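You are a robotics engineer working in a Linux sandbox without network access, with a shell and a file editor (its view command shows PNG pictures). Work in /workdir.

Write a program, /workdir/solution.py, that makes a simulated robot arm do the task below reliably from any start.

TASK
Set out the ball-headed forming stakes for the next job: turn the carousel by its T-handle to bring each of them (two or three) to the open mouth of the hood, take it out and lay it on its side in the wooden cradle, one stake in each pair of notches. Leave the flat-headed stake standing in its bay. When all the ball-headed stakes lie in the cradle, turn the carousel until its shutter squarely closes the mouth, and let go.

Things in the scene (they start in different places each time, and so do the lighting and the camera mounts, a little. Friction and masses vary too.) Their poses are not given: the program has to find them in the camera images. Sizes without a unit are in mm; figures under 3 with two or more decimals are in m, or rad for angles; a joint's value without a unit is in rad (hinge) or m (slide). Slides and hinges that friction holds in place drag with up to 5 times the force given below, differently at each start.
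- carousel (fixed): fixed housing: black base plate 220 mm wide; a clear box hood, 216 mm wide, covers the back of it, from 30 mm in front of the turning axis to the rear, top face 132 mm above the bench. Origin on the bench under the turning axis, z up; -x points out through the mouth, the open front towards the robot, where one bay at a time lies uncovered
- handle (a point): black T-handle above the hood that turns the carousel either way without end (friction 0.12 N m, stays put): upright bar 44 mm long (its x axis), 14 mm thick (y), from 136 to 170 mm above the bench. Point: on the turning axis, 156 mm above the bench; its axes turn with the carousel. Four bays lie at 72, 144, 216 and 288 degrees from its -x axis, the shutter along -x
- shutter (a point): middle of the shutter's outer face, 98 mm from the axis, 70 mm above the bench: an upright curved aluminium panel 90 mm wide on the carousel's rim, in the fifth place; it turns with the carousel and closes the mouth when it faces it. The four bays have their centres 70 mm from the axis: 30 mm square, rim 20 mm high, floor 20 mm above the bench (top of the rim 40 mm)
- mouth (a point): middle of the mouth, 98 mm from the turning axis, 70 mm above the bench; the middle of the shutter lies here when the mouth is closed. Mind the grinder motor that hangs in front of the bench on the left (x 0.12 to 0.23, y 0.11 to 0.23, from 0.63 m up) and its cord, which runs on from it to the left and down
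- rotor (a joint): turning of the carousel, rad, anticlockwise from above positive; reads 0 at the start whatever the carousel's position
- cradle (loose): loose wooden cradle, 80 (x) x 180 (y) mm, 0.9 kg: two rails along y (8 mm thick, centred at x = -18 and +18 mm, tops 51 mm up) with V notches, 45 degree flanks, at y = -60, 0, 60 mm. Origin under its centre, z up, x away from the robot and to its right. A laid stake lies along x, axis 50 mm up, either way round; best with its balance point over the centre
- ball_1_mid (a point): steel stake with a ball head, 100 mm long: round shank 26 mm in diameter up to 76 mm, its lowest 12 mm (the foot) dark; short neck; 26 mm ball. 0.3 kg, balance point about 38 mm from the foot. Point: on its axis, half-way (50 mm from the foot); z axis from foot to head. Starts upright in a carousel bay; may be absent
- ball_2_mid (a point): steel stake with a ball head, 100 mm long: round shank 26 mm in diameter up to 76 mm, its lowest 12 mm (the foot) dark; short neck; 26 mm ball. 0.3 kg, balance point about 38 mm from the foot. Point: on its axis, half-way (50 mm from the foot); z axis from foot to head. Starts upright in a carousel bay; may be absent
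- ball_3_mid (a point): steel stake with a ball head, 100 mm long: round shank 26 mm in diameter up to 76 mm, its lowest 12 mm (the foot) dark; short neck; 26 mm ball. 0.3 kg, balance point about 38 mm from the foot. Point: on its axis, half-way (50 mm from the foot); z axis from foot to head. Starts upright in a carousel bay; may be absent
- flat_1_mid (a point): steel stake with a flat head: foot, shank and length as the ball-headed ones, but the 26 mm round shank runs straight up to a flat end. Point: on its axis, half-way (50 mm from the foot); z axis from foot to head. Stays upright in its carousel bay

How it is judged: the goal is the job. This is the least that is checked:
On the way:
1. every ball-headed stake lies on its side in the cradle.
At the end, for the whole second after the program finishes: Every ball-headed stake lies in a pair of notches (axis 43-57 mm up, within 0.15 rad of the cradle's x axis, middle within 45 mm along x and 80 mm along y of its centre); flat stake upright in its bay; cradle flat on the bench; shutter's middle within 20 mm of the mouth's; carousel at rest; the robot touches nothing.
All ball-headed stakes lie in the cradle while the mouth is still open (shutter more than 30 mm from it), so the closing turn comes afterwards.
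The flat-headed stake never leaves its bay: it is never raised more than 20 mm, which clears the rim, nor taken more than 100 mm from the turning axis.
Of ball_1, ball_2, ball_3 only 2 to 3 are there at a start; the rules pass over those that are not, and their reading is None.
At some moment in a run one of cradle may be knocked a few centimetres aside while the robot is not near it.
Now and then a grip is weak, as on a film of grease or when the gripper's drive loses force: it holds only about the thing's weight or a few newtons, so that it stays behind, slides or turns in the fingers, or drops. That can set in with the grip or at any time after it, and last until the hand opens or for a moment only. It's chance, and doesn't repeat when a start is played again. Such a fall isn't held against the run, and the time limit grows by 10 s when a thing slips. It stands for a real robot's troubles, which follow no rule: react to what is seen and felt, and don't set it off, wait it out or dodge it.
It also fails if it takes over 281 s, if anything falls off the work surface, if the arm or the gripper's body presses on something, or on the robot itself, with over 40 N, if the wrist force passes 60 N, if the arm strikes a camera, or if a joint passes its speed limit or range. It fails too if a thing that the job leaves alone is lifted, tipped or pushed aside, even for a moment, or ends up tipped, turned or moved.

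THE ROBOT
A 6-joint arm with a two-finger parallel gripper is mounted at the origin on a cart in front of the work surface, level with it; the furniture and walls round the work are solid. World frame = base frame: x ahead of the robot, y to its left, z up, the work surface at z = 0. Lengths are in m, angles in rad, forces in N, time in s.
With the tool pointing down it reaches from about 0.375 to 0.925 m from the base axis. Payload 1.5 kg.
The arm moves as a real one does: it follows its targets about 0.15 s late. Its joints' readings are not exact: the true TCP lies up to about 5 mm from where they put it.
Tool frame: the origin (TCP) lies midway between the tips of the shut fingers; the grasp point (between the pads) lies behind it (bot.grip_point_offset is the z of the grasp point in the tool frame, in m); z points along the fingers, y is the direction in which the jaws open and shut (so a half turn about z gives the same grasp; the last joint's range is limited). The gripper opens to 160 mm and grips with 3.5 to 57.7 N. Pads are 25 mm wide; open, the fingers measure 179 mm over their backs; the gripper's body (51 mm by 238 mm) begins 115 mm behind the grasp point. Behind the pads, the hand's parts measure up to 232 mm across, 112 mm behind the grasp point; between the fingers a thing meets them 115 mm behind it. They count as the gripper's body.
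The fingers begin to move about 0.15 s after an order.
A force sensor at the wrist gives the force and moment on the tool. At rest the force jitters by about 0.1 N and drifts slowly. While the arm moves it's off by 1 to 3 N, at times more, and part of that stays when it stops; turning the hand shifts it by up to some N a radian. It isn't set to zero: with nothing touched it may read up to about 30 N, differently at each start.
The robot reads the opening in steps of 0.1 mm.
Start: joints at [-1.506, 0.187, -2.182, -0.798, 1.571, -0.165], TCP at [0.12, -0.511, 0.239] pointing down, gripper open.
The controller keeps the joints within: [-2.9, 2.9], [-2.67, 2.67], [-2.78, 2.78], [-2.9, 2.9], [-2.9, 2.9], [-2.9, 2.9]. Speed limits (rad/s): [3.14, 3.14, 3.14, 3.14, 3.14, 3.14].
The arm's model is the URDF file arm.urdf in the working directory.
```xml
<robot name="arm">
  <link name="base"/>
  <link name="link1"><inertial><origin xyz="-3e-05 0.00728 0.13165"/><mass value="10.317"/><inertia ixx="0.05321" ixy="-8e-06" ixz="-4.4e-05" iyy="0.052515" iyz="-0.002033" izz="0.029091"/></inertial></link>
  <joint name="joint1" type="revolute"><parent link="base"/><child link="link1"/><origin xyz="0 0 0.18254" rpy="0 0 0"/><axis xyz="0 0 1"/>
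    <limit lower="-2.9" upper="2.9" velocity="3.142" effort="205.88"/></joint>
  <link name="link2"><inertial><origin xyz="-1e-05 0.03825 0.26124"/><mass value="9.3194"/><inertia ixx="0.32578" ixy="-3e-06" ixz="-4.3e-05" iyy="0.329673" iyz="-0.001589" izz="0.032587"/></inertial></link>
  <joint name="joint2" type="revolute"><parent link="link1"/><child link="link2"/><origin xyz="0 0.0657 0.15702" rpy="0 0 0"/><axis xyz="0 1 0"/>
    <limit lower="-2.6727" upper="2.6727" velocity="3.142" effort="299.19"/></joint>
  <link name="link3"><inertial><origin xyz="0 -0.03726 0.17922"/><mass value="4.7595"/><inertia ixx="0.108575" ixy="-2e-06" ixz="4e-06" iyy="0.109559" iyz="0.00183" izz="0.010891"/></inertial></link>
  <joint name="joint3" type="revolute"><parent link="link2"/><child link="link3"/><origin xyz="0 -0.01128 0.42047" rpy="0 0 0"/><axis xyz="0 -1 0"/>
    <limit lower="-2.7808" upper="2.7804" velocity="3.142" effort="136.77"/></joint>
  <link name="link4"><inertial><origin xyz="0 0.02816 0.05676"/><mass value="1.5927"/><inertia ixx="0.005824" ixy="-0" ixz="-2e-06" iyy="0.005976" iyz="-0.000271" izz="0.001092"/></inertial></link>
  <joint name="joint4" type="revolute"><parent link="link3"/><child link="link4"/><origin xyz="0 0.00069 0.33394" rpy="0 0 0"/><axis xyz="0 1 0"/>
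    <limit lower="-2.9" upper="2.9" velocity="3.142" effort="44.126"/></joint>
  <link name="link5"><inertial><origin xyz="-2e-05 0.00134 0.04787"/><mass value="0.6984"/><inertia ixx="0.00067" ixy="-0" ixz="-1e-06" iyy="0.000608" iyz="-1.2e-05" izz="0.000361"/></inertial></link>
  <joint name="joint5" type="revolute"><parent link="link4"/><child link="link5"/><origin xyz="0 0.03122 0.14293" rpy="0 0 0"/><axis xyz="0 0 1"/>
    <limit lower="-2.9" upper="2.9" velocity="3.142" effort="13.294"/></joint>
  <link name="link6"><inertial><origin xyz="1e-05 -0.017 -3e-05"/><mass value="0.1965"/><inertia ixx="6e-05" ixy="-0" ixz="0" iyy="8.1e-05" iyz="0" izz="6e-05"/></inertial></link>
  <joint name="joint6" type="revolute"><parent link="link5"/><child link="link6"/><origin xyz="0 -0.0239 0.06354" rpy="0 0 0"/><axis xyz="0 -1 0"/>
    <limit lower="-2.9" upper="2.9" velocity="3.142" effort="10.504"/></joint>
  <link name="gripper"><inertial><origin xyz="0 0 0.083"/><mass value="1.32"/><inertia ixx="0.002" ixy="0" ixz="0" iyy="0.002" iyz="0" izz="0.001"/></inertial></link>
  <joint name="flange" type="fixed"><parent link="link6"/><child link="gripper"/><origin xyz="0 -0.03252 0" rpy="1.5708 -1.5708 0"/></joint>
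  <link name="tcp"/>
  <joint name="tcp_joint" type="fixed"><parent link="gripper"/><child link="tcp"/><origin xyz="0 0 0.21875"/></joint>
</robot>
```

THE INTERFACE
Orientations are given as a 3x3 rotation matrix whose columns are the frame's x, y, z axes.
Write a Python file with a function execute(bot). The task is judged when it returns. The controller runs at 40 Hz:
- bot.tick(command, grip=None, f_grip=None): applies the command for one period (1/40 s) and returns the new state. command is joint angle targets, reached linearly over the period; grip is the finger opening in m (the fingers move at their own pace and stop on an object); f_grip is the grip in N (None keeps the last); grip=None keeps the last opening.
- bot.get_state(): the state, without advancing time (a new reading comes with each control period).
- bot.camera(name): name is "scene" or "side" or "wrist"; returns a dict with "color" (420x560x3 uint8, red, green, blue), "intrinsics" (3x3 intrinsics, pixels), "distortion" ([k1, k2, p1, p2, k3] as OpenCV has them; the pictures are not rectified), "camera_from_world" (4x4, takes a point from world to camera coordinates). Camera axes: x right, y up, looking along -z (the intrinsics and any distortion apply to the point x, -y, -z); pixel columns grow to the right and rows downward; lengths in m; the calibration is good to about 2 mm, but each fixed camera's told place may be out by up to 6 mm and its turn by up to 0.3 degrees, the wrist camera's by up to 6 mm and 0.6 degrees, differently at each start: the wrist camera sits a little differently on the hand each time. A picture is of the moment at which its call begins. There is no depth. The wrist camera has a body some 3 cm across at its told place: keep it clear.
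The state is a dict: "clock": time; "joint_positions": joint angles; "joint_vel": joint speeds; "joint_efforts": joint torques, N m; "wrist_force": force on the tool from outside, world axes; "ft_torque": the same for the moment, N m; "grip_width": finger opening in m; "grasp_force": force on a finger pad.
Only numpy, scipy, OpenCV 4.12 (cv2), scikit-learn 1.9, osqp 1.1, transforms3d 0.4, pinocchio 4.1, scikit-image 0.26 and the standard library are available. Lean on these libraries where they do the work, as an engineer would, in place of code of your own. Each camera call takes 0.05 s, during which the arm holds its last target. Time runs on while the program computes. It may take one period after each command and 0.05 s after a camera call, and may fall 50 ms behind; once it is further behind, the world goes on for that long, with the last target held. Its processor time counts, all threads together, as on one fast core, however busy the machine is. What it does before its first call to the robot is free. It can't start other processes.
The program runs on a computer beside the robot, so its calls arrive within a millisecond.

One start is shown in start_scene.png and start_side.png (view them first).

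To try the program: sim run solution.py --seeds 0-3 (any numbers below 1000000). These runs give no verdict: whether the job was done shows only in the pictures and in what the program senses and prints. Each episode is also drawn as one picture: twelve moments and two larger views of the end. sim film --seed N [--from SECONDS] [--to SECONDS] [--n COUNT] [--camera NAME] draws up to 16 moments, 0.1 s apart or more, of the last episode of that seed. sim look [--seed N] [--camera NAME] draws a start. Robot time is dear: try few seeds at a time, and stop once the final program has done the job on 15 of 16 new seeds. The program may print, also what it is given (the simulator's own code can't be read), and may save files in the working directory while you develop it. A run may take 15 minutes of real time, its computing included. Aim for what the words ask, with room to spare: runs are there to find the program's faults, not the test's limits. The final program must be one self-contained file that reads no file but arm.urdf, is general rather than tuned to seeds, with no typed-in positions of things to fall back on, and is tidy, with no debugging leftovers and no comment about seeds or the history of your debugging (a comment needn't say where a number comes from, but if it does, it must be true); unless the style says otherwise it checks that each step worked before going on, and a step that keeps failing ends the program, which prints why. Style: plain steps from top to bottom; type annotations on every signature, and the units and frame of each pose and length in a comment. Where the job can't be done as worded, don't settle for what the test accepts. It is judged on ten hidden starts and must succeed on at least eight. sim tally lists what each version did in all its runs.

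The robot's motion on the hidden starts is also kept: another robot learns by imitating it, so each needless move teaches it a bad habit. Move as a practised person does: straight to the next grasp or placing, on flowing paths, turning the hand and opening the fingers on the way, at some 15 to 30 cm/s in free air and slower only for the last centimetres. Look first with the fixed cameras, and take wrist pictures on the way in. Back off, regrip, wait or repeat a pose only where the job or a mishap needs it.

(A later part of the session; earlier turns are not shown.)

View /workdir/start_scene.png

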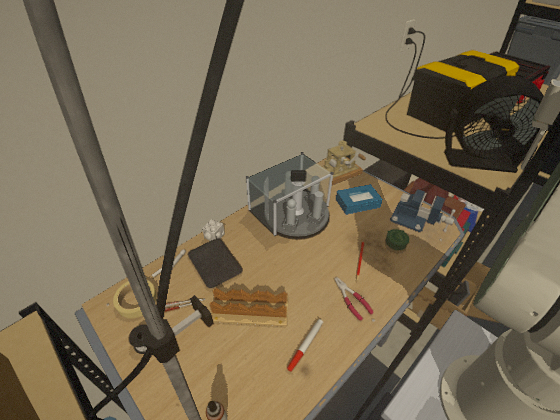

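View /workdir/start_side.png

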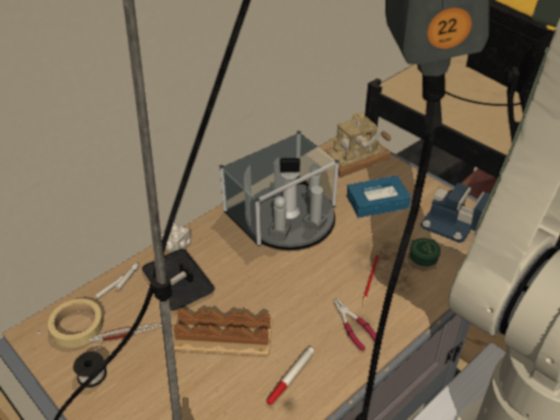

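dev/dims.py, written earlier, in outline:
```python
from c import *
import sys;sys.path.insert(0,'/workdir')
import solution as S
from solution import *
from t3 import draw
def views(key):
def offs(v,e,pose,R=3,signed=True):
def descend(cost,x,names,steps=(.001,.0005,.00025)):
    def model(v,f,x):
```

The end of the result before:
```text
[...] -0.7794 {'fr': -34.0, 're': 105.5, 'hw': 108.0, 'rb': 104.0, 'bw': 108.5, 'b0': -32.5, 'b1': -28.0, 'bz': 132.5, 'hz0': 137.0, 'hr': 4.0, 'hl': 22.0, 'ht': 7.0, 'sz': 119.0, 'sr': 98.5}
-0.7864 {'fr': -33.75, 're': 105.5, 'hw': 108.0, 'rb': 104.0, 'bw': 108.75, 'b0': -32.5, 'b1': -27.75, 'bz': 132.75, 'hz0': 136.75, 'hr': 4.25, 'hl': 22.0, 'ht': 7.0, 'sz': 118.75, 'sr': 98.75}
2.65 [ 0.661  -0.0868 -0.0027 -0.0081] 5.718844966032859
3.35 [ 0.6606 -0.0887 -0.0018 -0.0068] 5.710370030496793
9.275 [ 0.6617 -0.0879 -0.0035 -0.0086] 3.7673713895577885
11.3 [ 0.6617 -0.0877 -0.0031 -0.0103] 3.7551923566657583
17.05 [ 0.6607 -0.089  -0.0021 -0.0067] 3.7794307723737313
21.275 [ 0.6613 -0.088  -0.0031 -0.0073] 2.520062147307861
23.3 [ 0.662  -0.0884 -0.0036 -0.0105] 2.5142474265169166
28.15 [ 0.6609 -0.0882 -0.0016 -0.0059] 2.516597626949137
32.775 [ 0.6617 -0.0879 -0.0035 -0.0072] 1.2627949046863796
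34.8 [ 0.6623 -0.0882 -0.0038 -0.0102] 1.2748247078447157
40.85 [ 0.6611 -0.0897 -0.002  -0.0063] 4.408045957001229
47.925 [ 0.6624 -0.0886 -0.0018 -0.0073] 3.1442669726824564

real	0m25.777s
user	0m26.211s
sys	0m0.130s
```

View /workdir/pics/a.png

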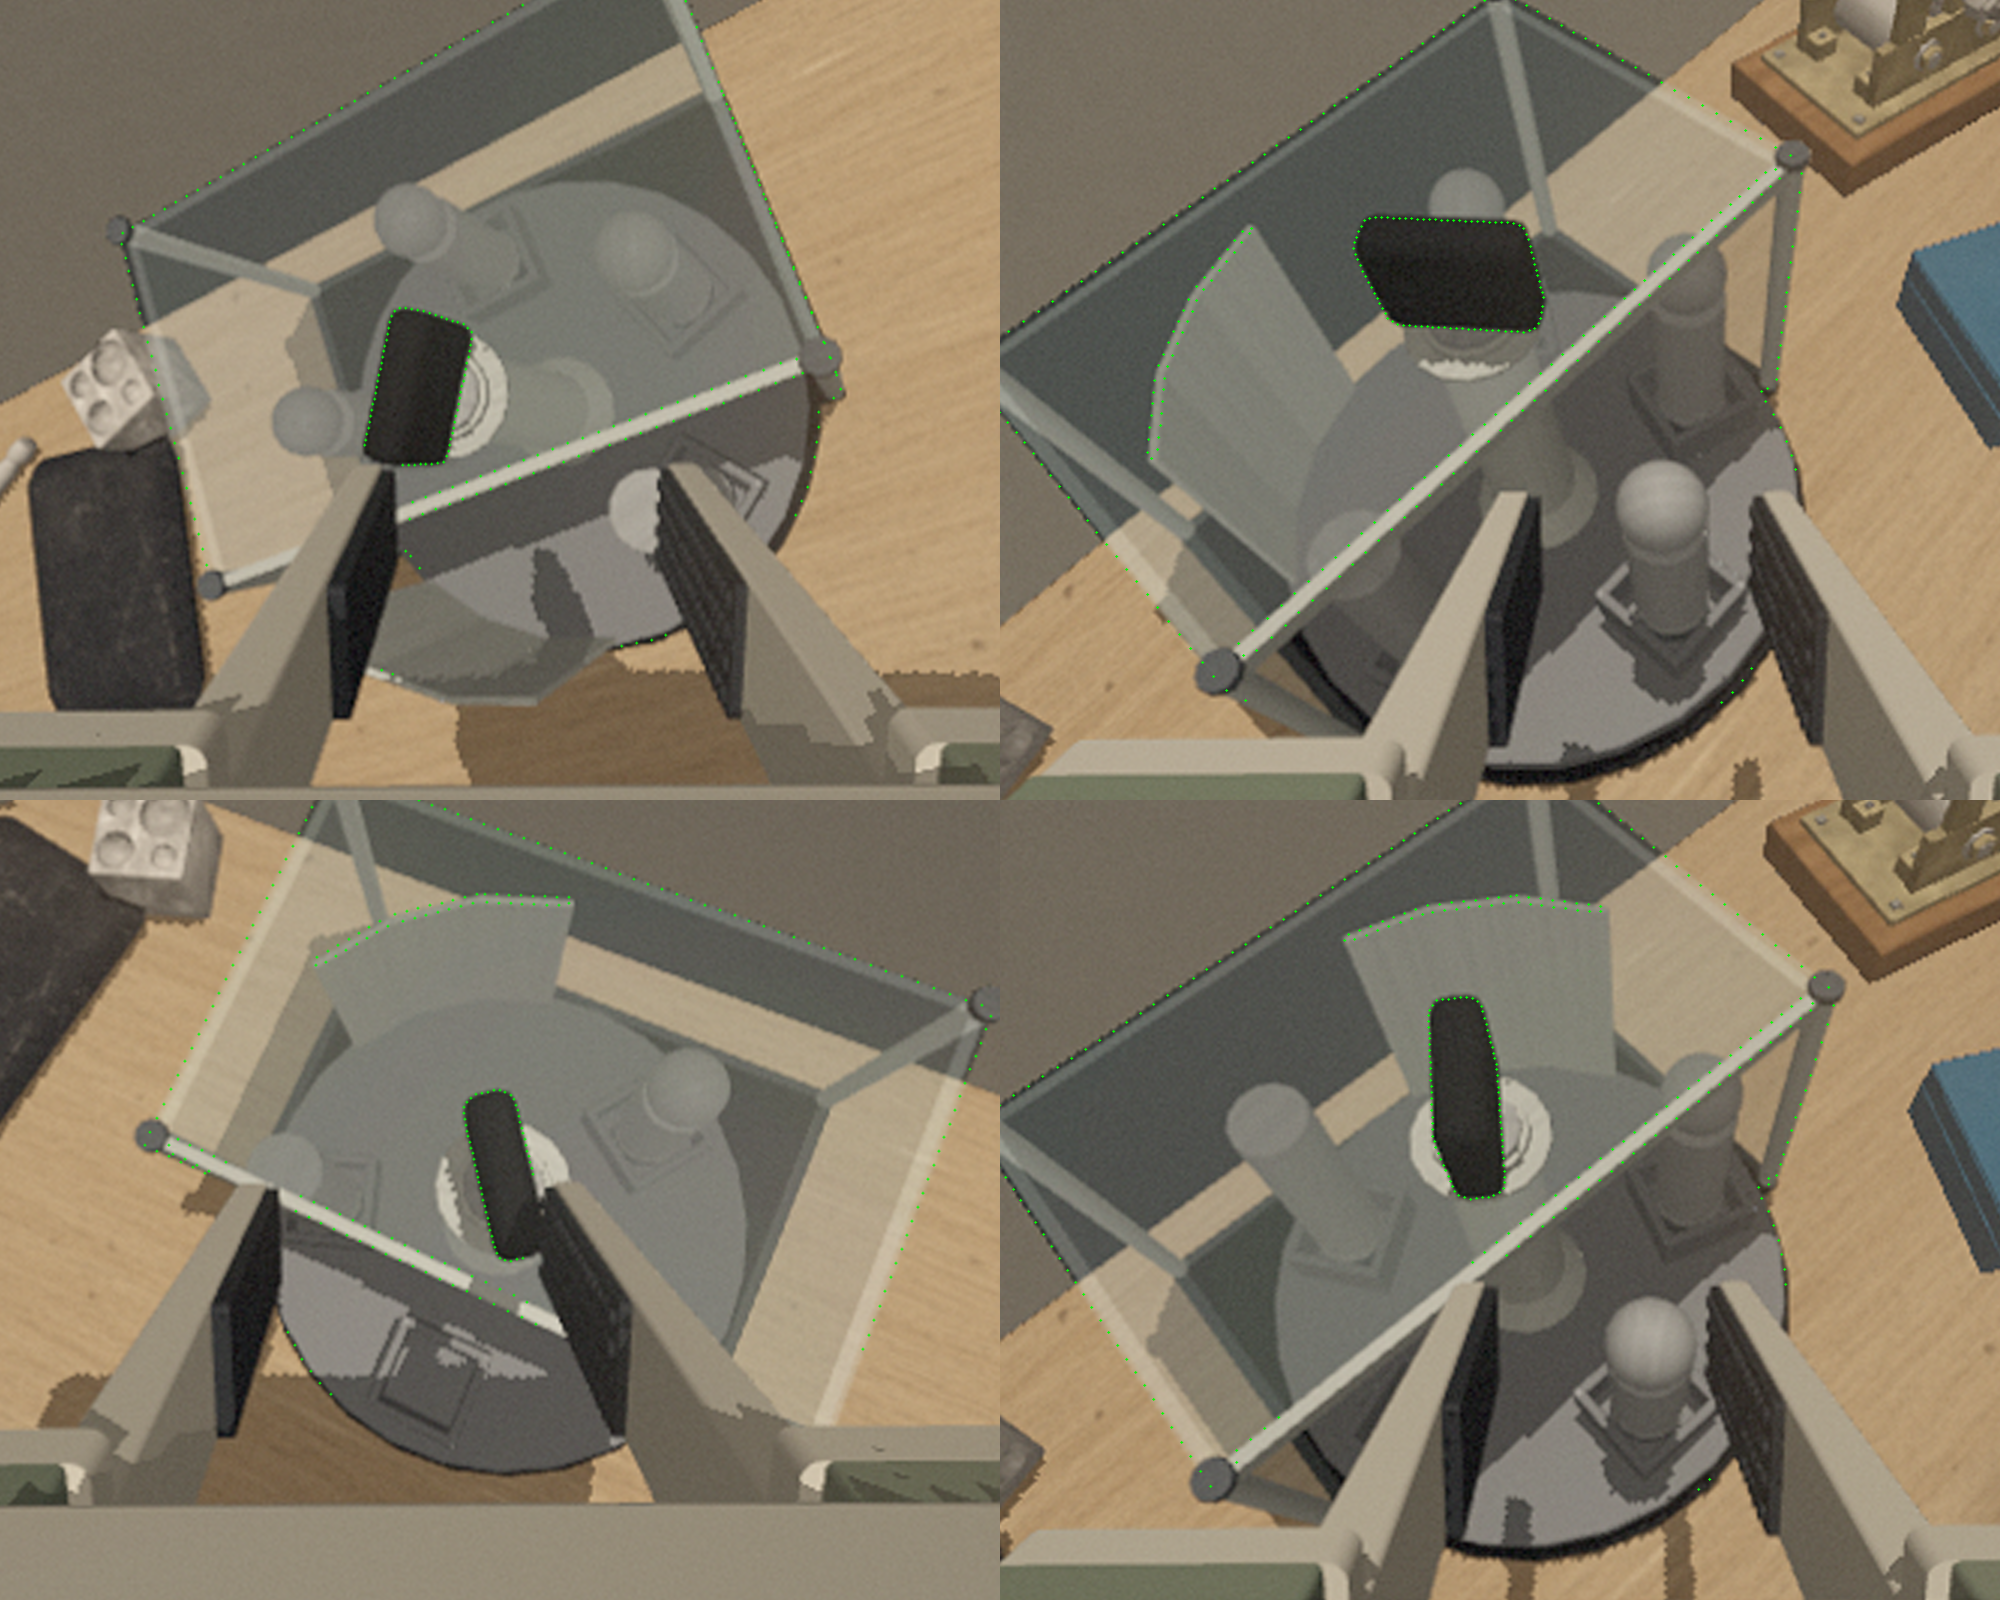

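```bash
cd /workdir; cat > dev/dims2.py <<'E'
from dims import *
V,H,C,m=views(sys.argv[1])
VL=[v for v in V if 'lay_stake' in v.where]
def blk(i,v):
    b=[placed(C,grid((-.05,.065),(n-.017,n+.017),(.036,.066))) for n in(.06,0,-.06)[:(i+1)//2]]
    if i%2==0:b.append(moved(v.tool@np.linalg.inv(STAKE_FROM_TOOL),rings(.015,(0,.1))))
    return b
D=load();VF=[View(d['scene'],d['scene']['camera_from_world']) for d in D[:6]]
L,SS=pickle.load(open('data/ex2.pkl','rb'))
VE=[View(s['wrist'],m@np.linalg.inv(fk(s['state']['joint_positions']))) for s in SS[3:5]]
A=[(v,fit_cradle(v,C,.015,.08,.004,blk(i,v))[1],blk(i,v)) for i,v in enumerate(VL)]+[(v,fit_cradle(v,C,.015,.08,.004)[1],[]) for v in VE]+[(v,find_cradle(v)[1],[]) for v in VF]
def rails(x):
    end,foot,hw,dip,et,endb,vb=x
    crest=[(-end,et)]
    for y in(-.06,0,.06):crest+=[(y-hw,vb+hw),(y,vb),(y+hw,vb+hw),(y+.03,dip)]
    crest[-1]=(end,et)
    return [np.array([(x+s,y,z) for s in(-.004,.004) for y,h in pr for z in(foot,h)]) for x in(-.018,.018) for pr in itertools.pairwise(crest)]
def model(a,x):
    e=outline(a[0],a[1],rails(x),1,1,a[2],3);return e,refine(a[0],e,a[1],(.01,.01,.004,.1,0,0),(3,1.5))
def cost(x):return -np.mean([(lambda e,p:scores(a[0],e,p[None],.5)[0])(*model(a,x)) for a in A])
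x=descend(cost,np.array([.084,.01,.0194,.047,.048,.084,.0316]),'end foot hw dip et - vb'.split())
T=[]
for i,a in enumerate(A[:8]):
    v=a[0];e,p=model(a,x);print(p[:4]);im=cv2.resize(v.color[...,::-1],None,fx=3,fy=3,interpolation=cv2.INTER_CUBIC);draw(im,v,e,p,3)
    if i<6:
        n=(.06,0,-.06)[i//2]
        if i%2==0:M_=v.tool@np.linalg.inv(STAKE_FROM_TOOL)
        else:M_=matrix_of(p)@matrix_of(pose_of(-.043,n,.05,0,np.pi/2))
        for sol in(SHANK,BALL_HEAD):draw(im,v,outline(v,pose_of(),[moved(M_,sol)],0,1,spacing=2),pose_of(),3,(0,0,255))
    T.append(cv2.getRectSubPix(im,(960,640),tuple(v.project(p[None,:3]+[0,0,.04])[0]*3)))
cv2.imwrite('pics/a.png',np.vstack([np.hstack(T[i:i+2]) for i in(0,2,4)]))
E
time python dev/dims2.py 018685
```

View /workdir/pics/a.png

```text
-0.4415 {'end': 87.0, 'foot': 12.0, 'hw': 18.4, 'dip': 46.0, 'et': 46.0, '-': 84.0, 'vb': 30.6}
-0.4431 {'end': 87.0, 'foot': 12.0, 'hw': 18.9, 'dip': 45.5, 'et': 46.0, '-': 84.0, 'vb': 30.6}
-0.4431 {'end': 87.0, 'foot': 12.0, 'hw': 18.9, 'dip': 45.5, 'et': 46.0, '-': 84.0, 'vb': 30.6}
[ 0.4869  0.1597  0.0006 -0.8405]
[ 0.4881  0.1597  0.0007 -0.841 ]
[ 0.4874  0.1581  0.0023 -0.8374]
[ 0.4887  0.1582  0.0022 -0.8407]
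[ 0.4866  0.1576  0.0022 -0.8377]
[ 0.4861  0.1592 -0.0002 -0.8406]
[ 0.4851  0.1597 -0.0013 -0.8386]
[ 0.4857  0.1572  0.0022 -0.8325]

real	0m11.224s
user	0m11.650s
sys	0m0.155s
```

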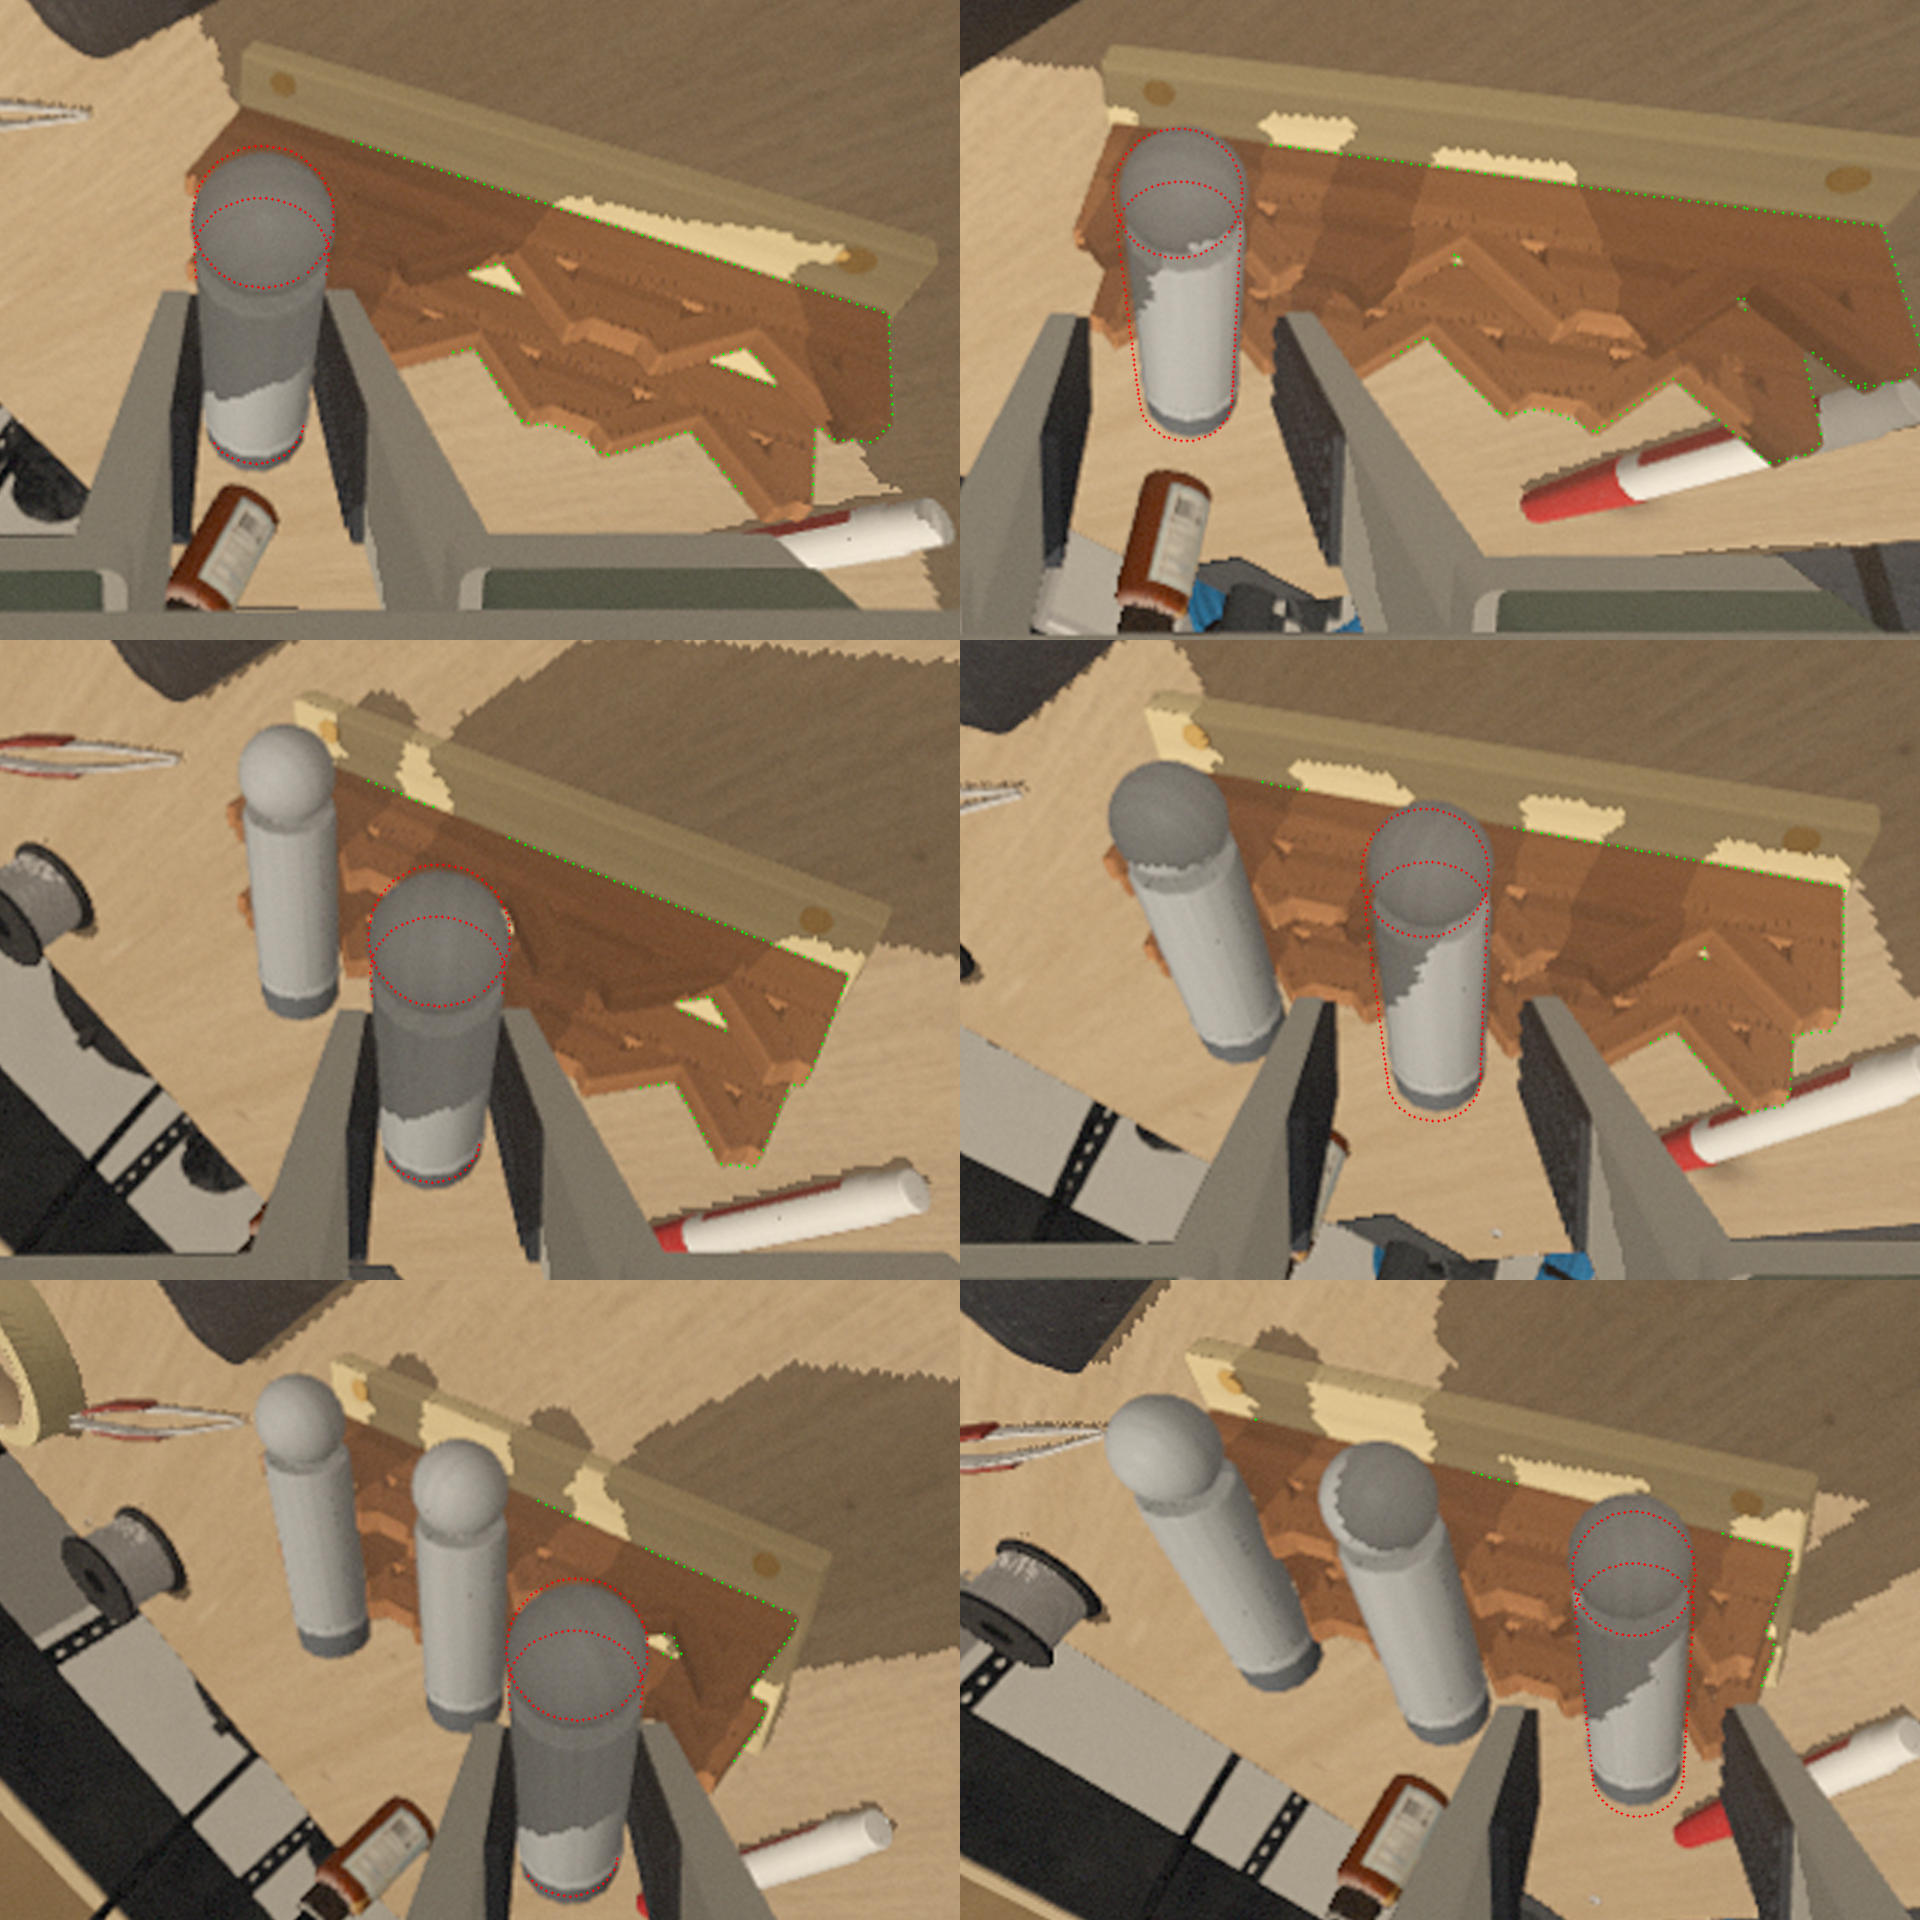

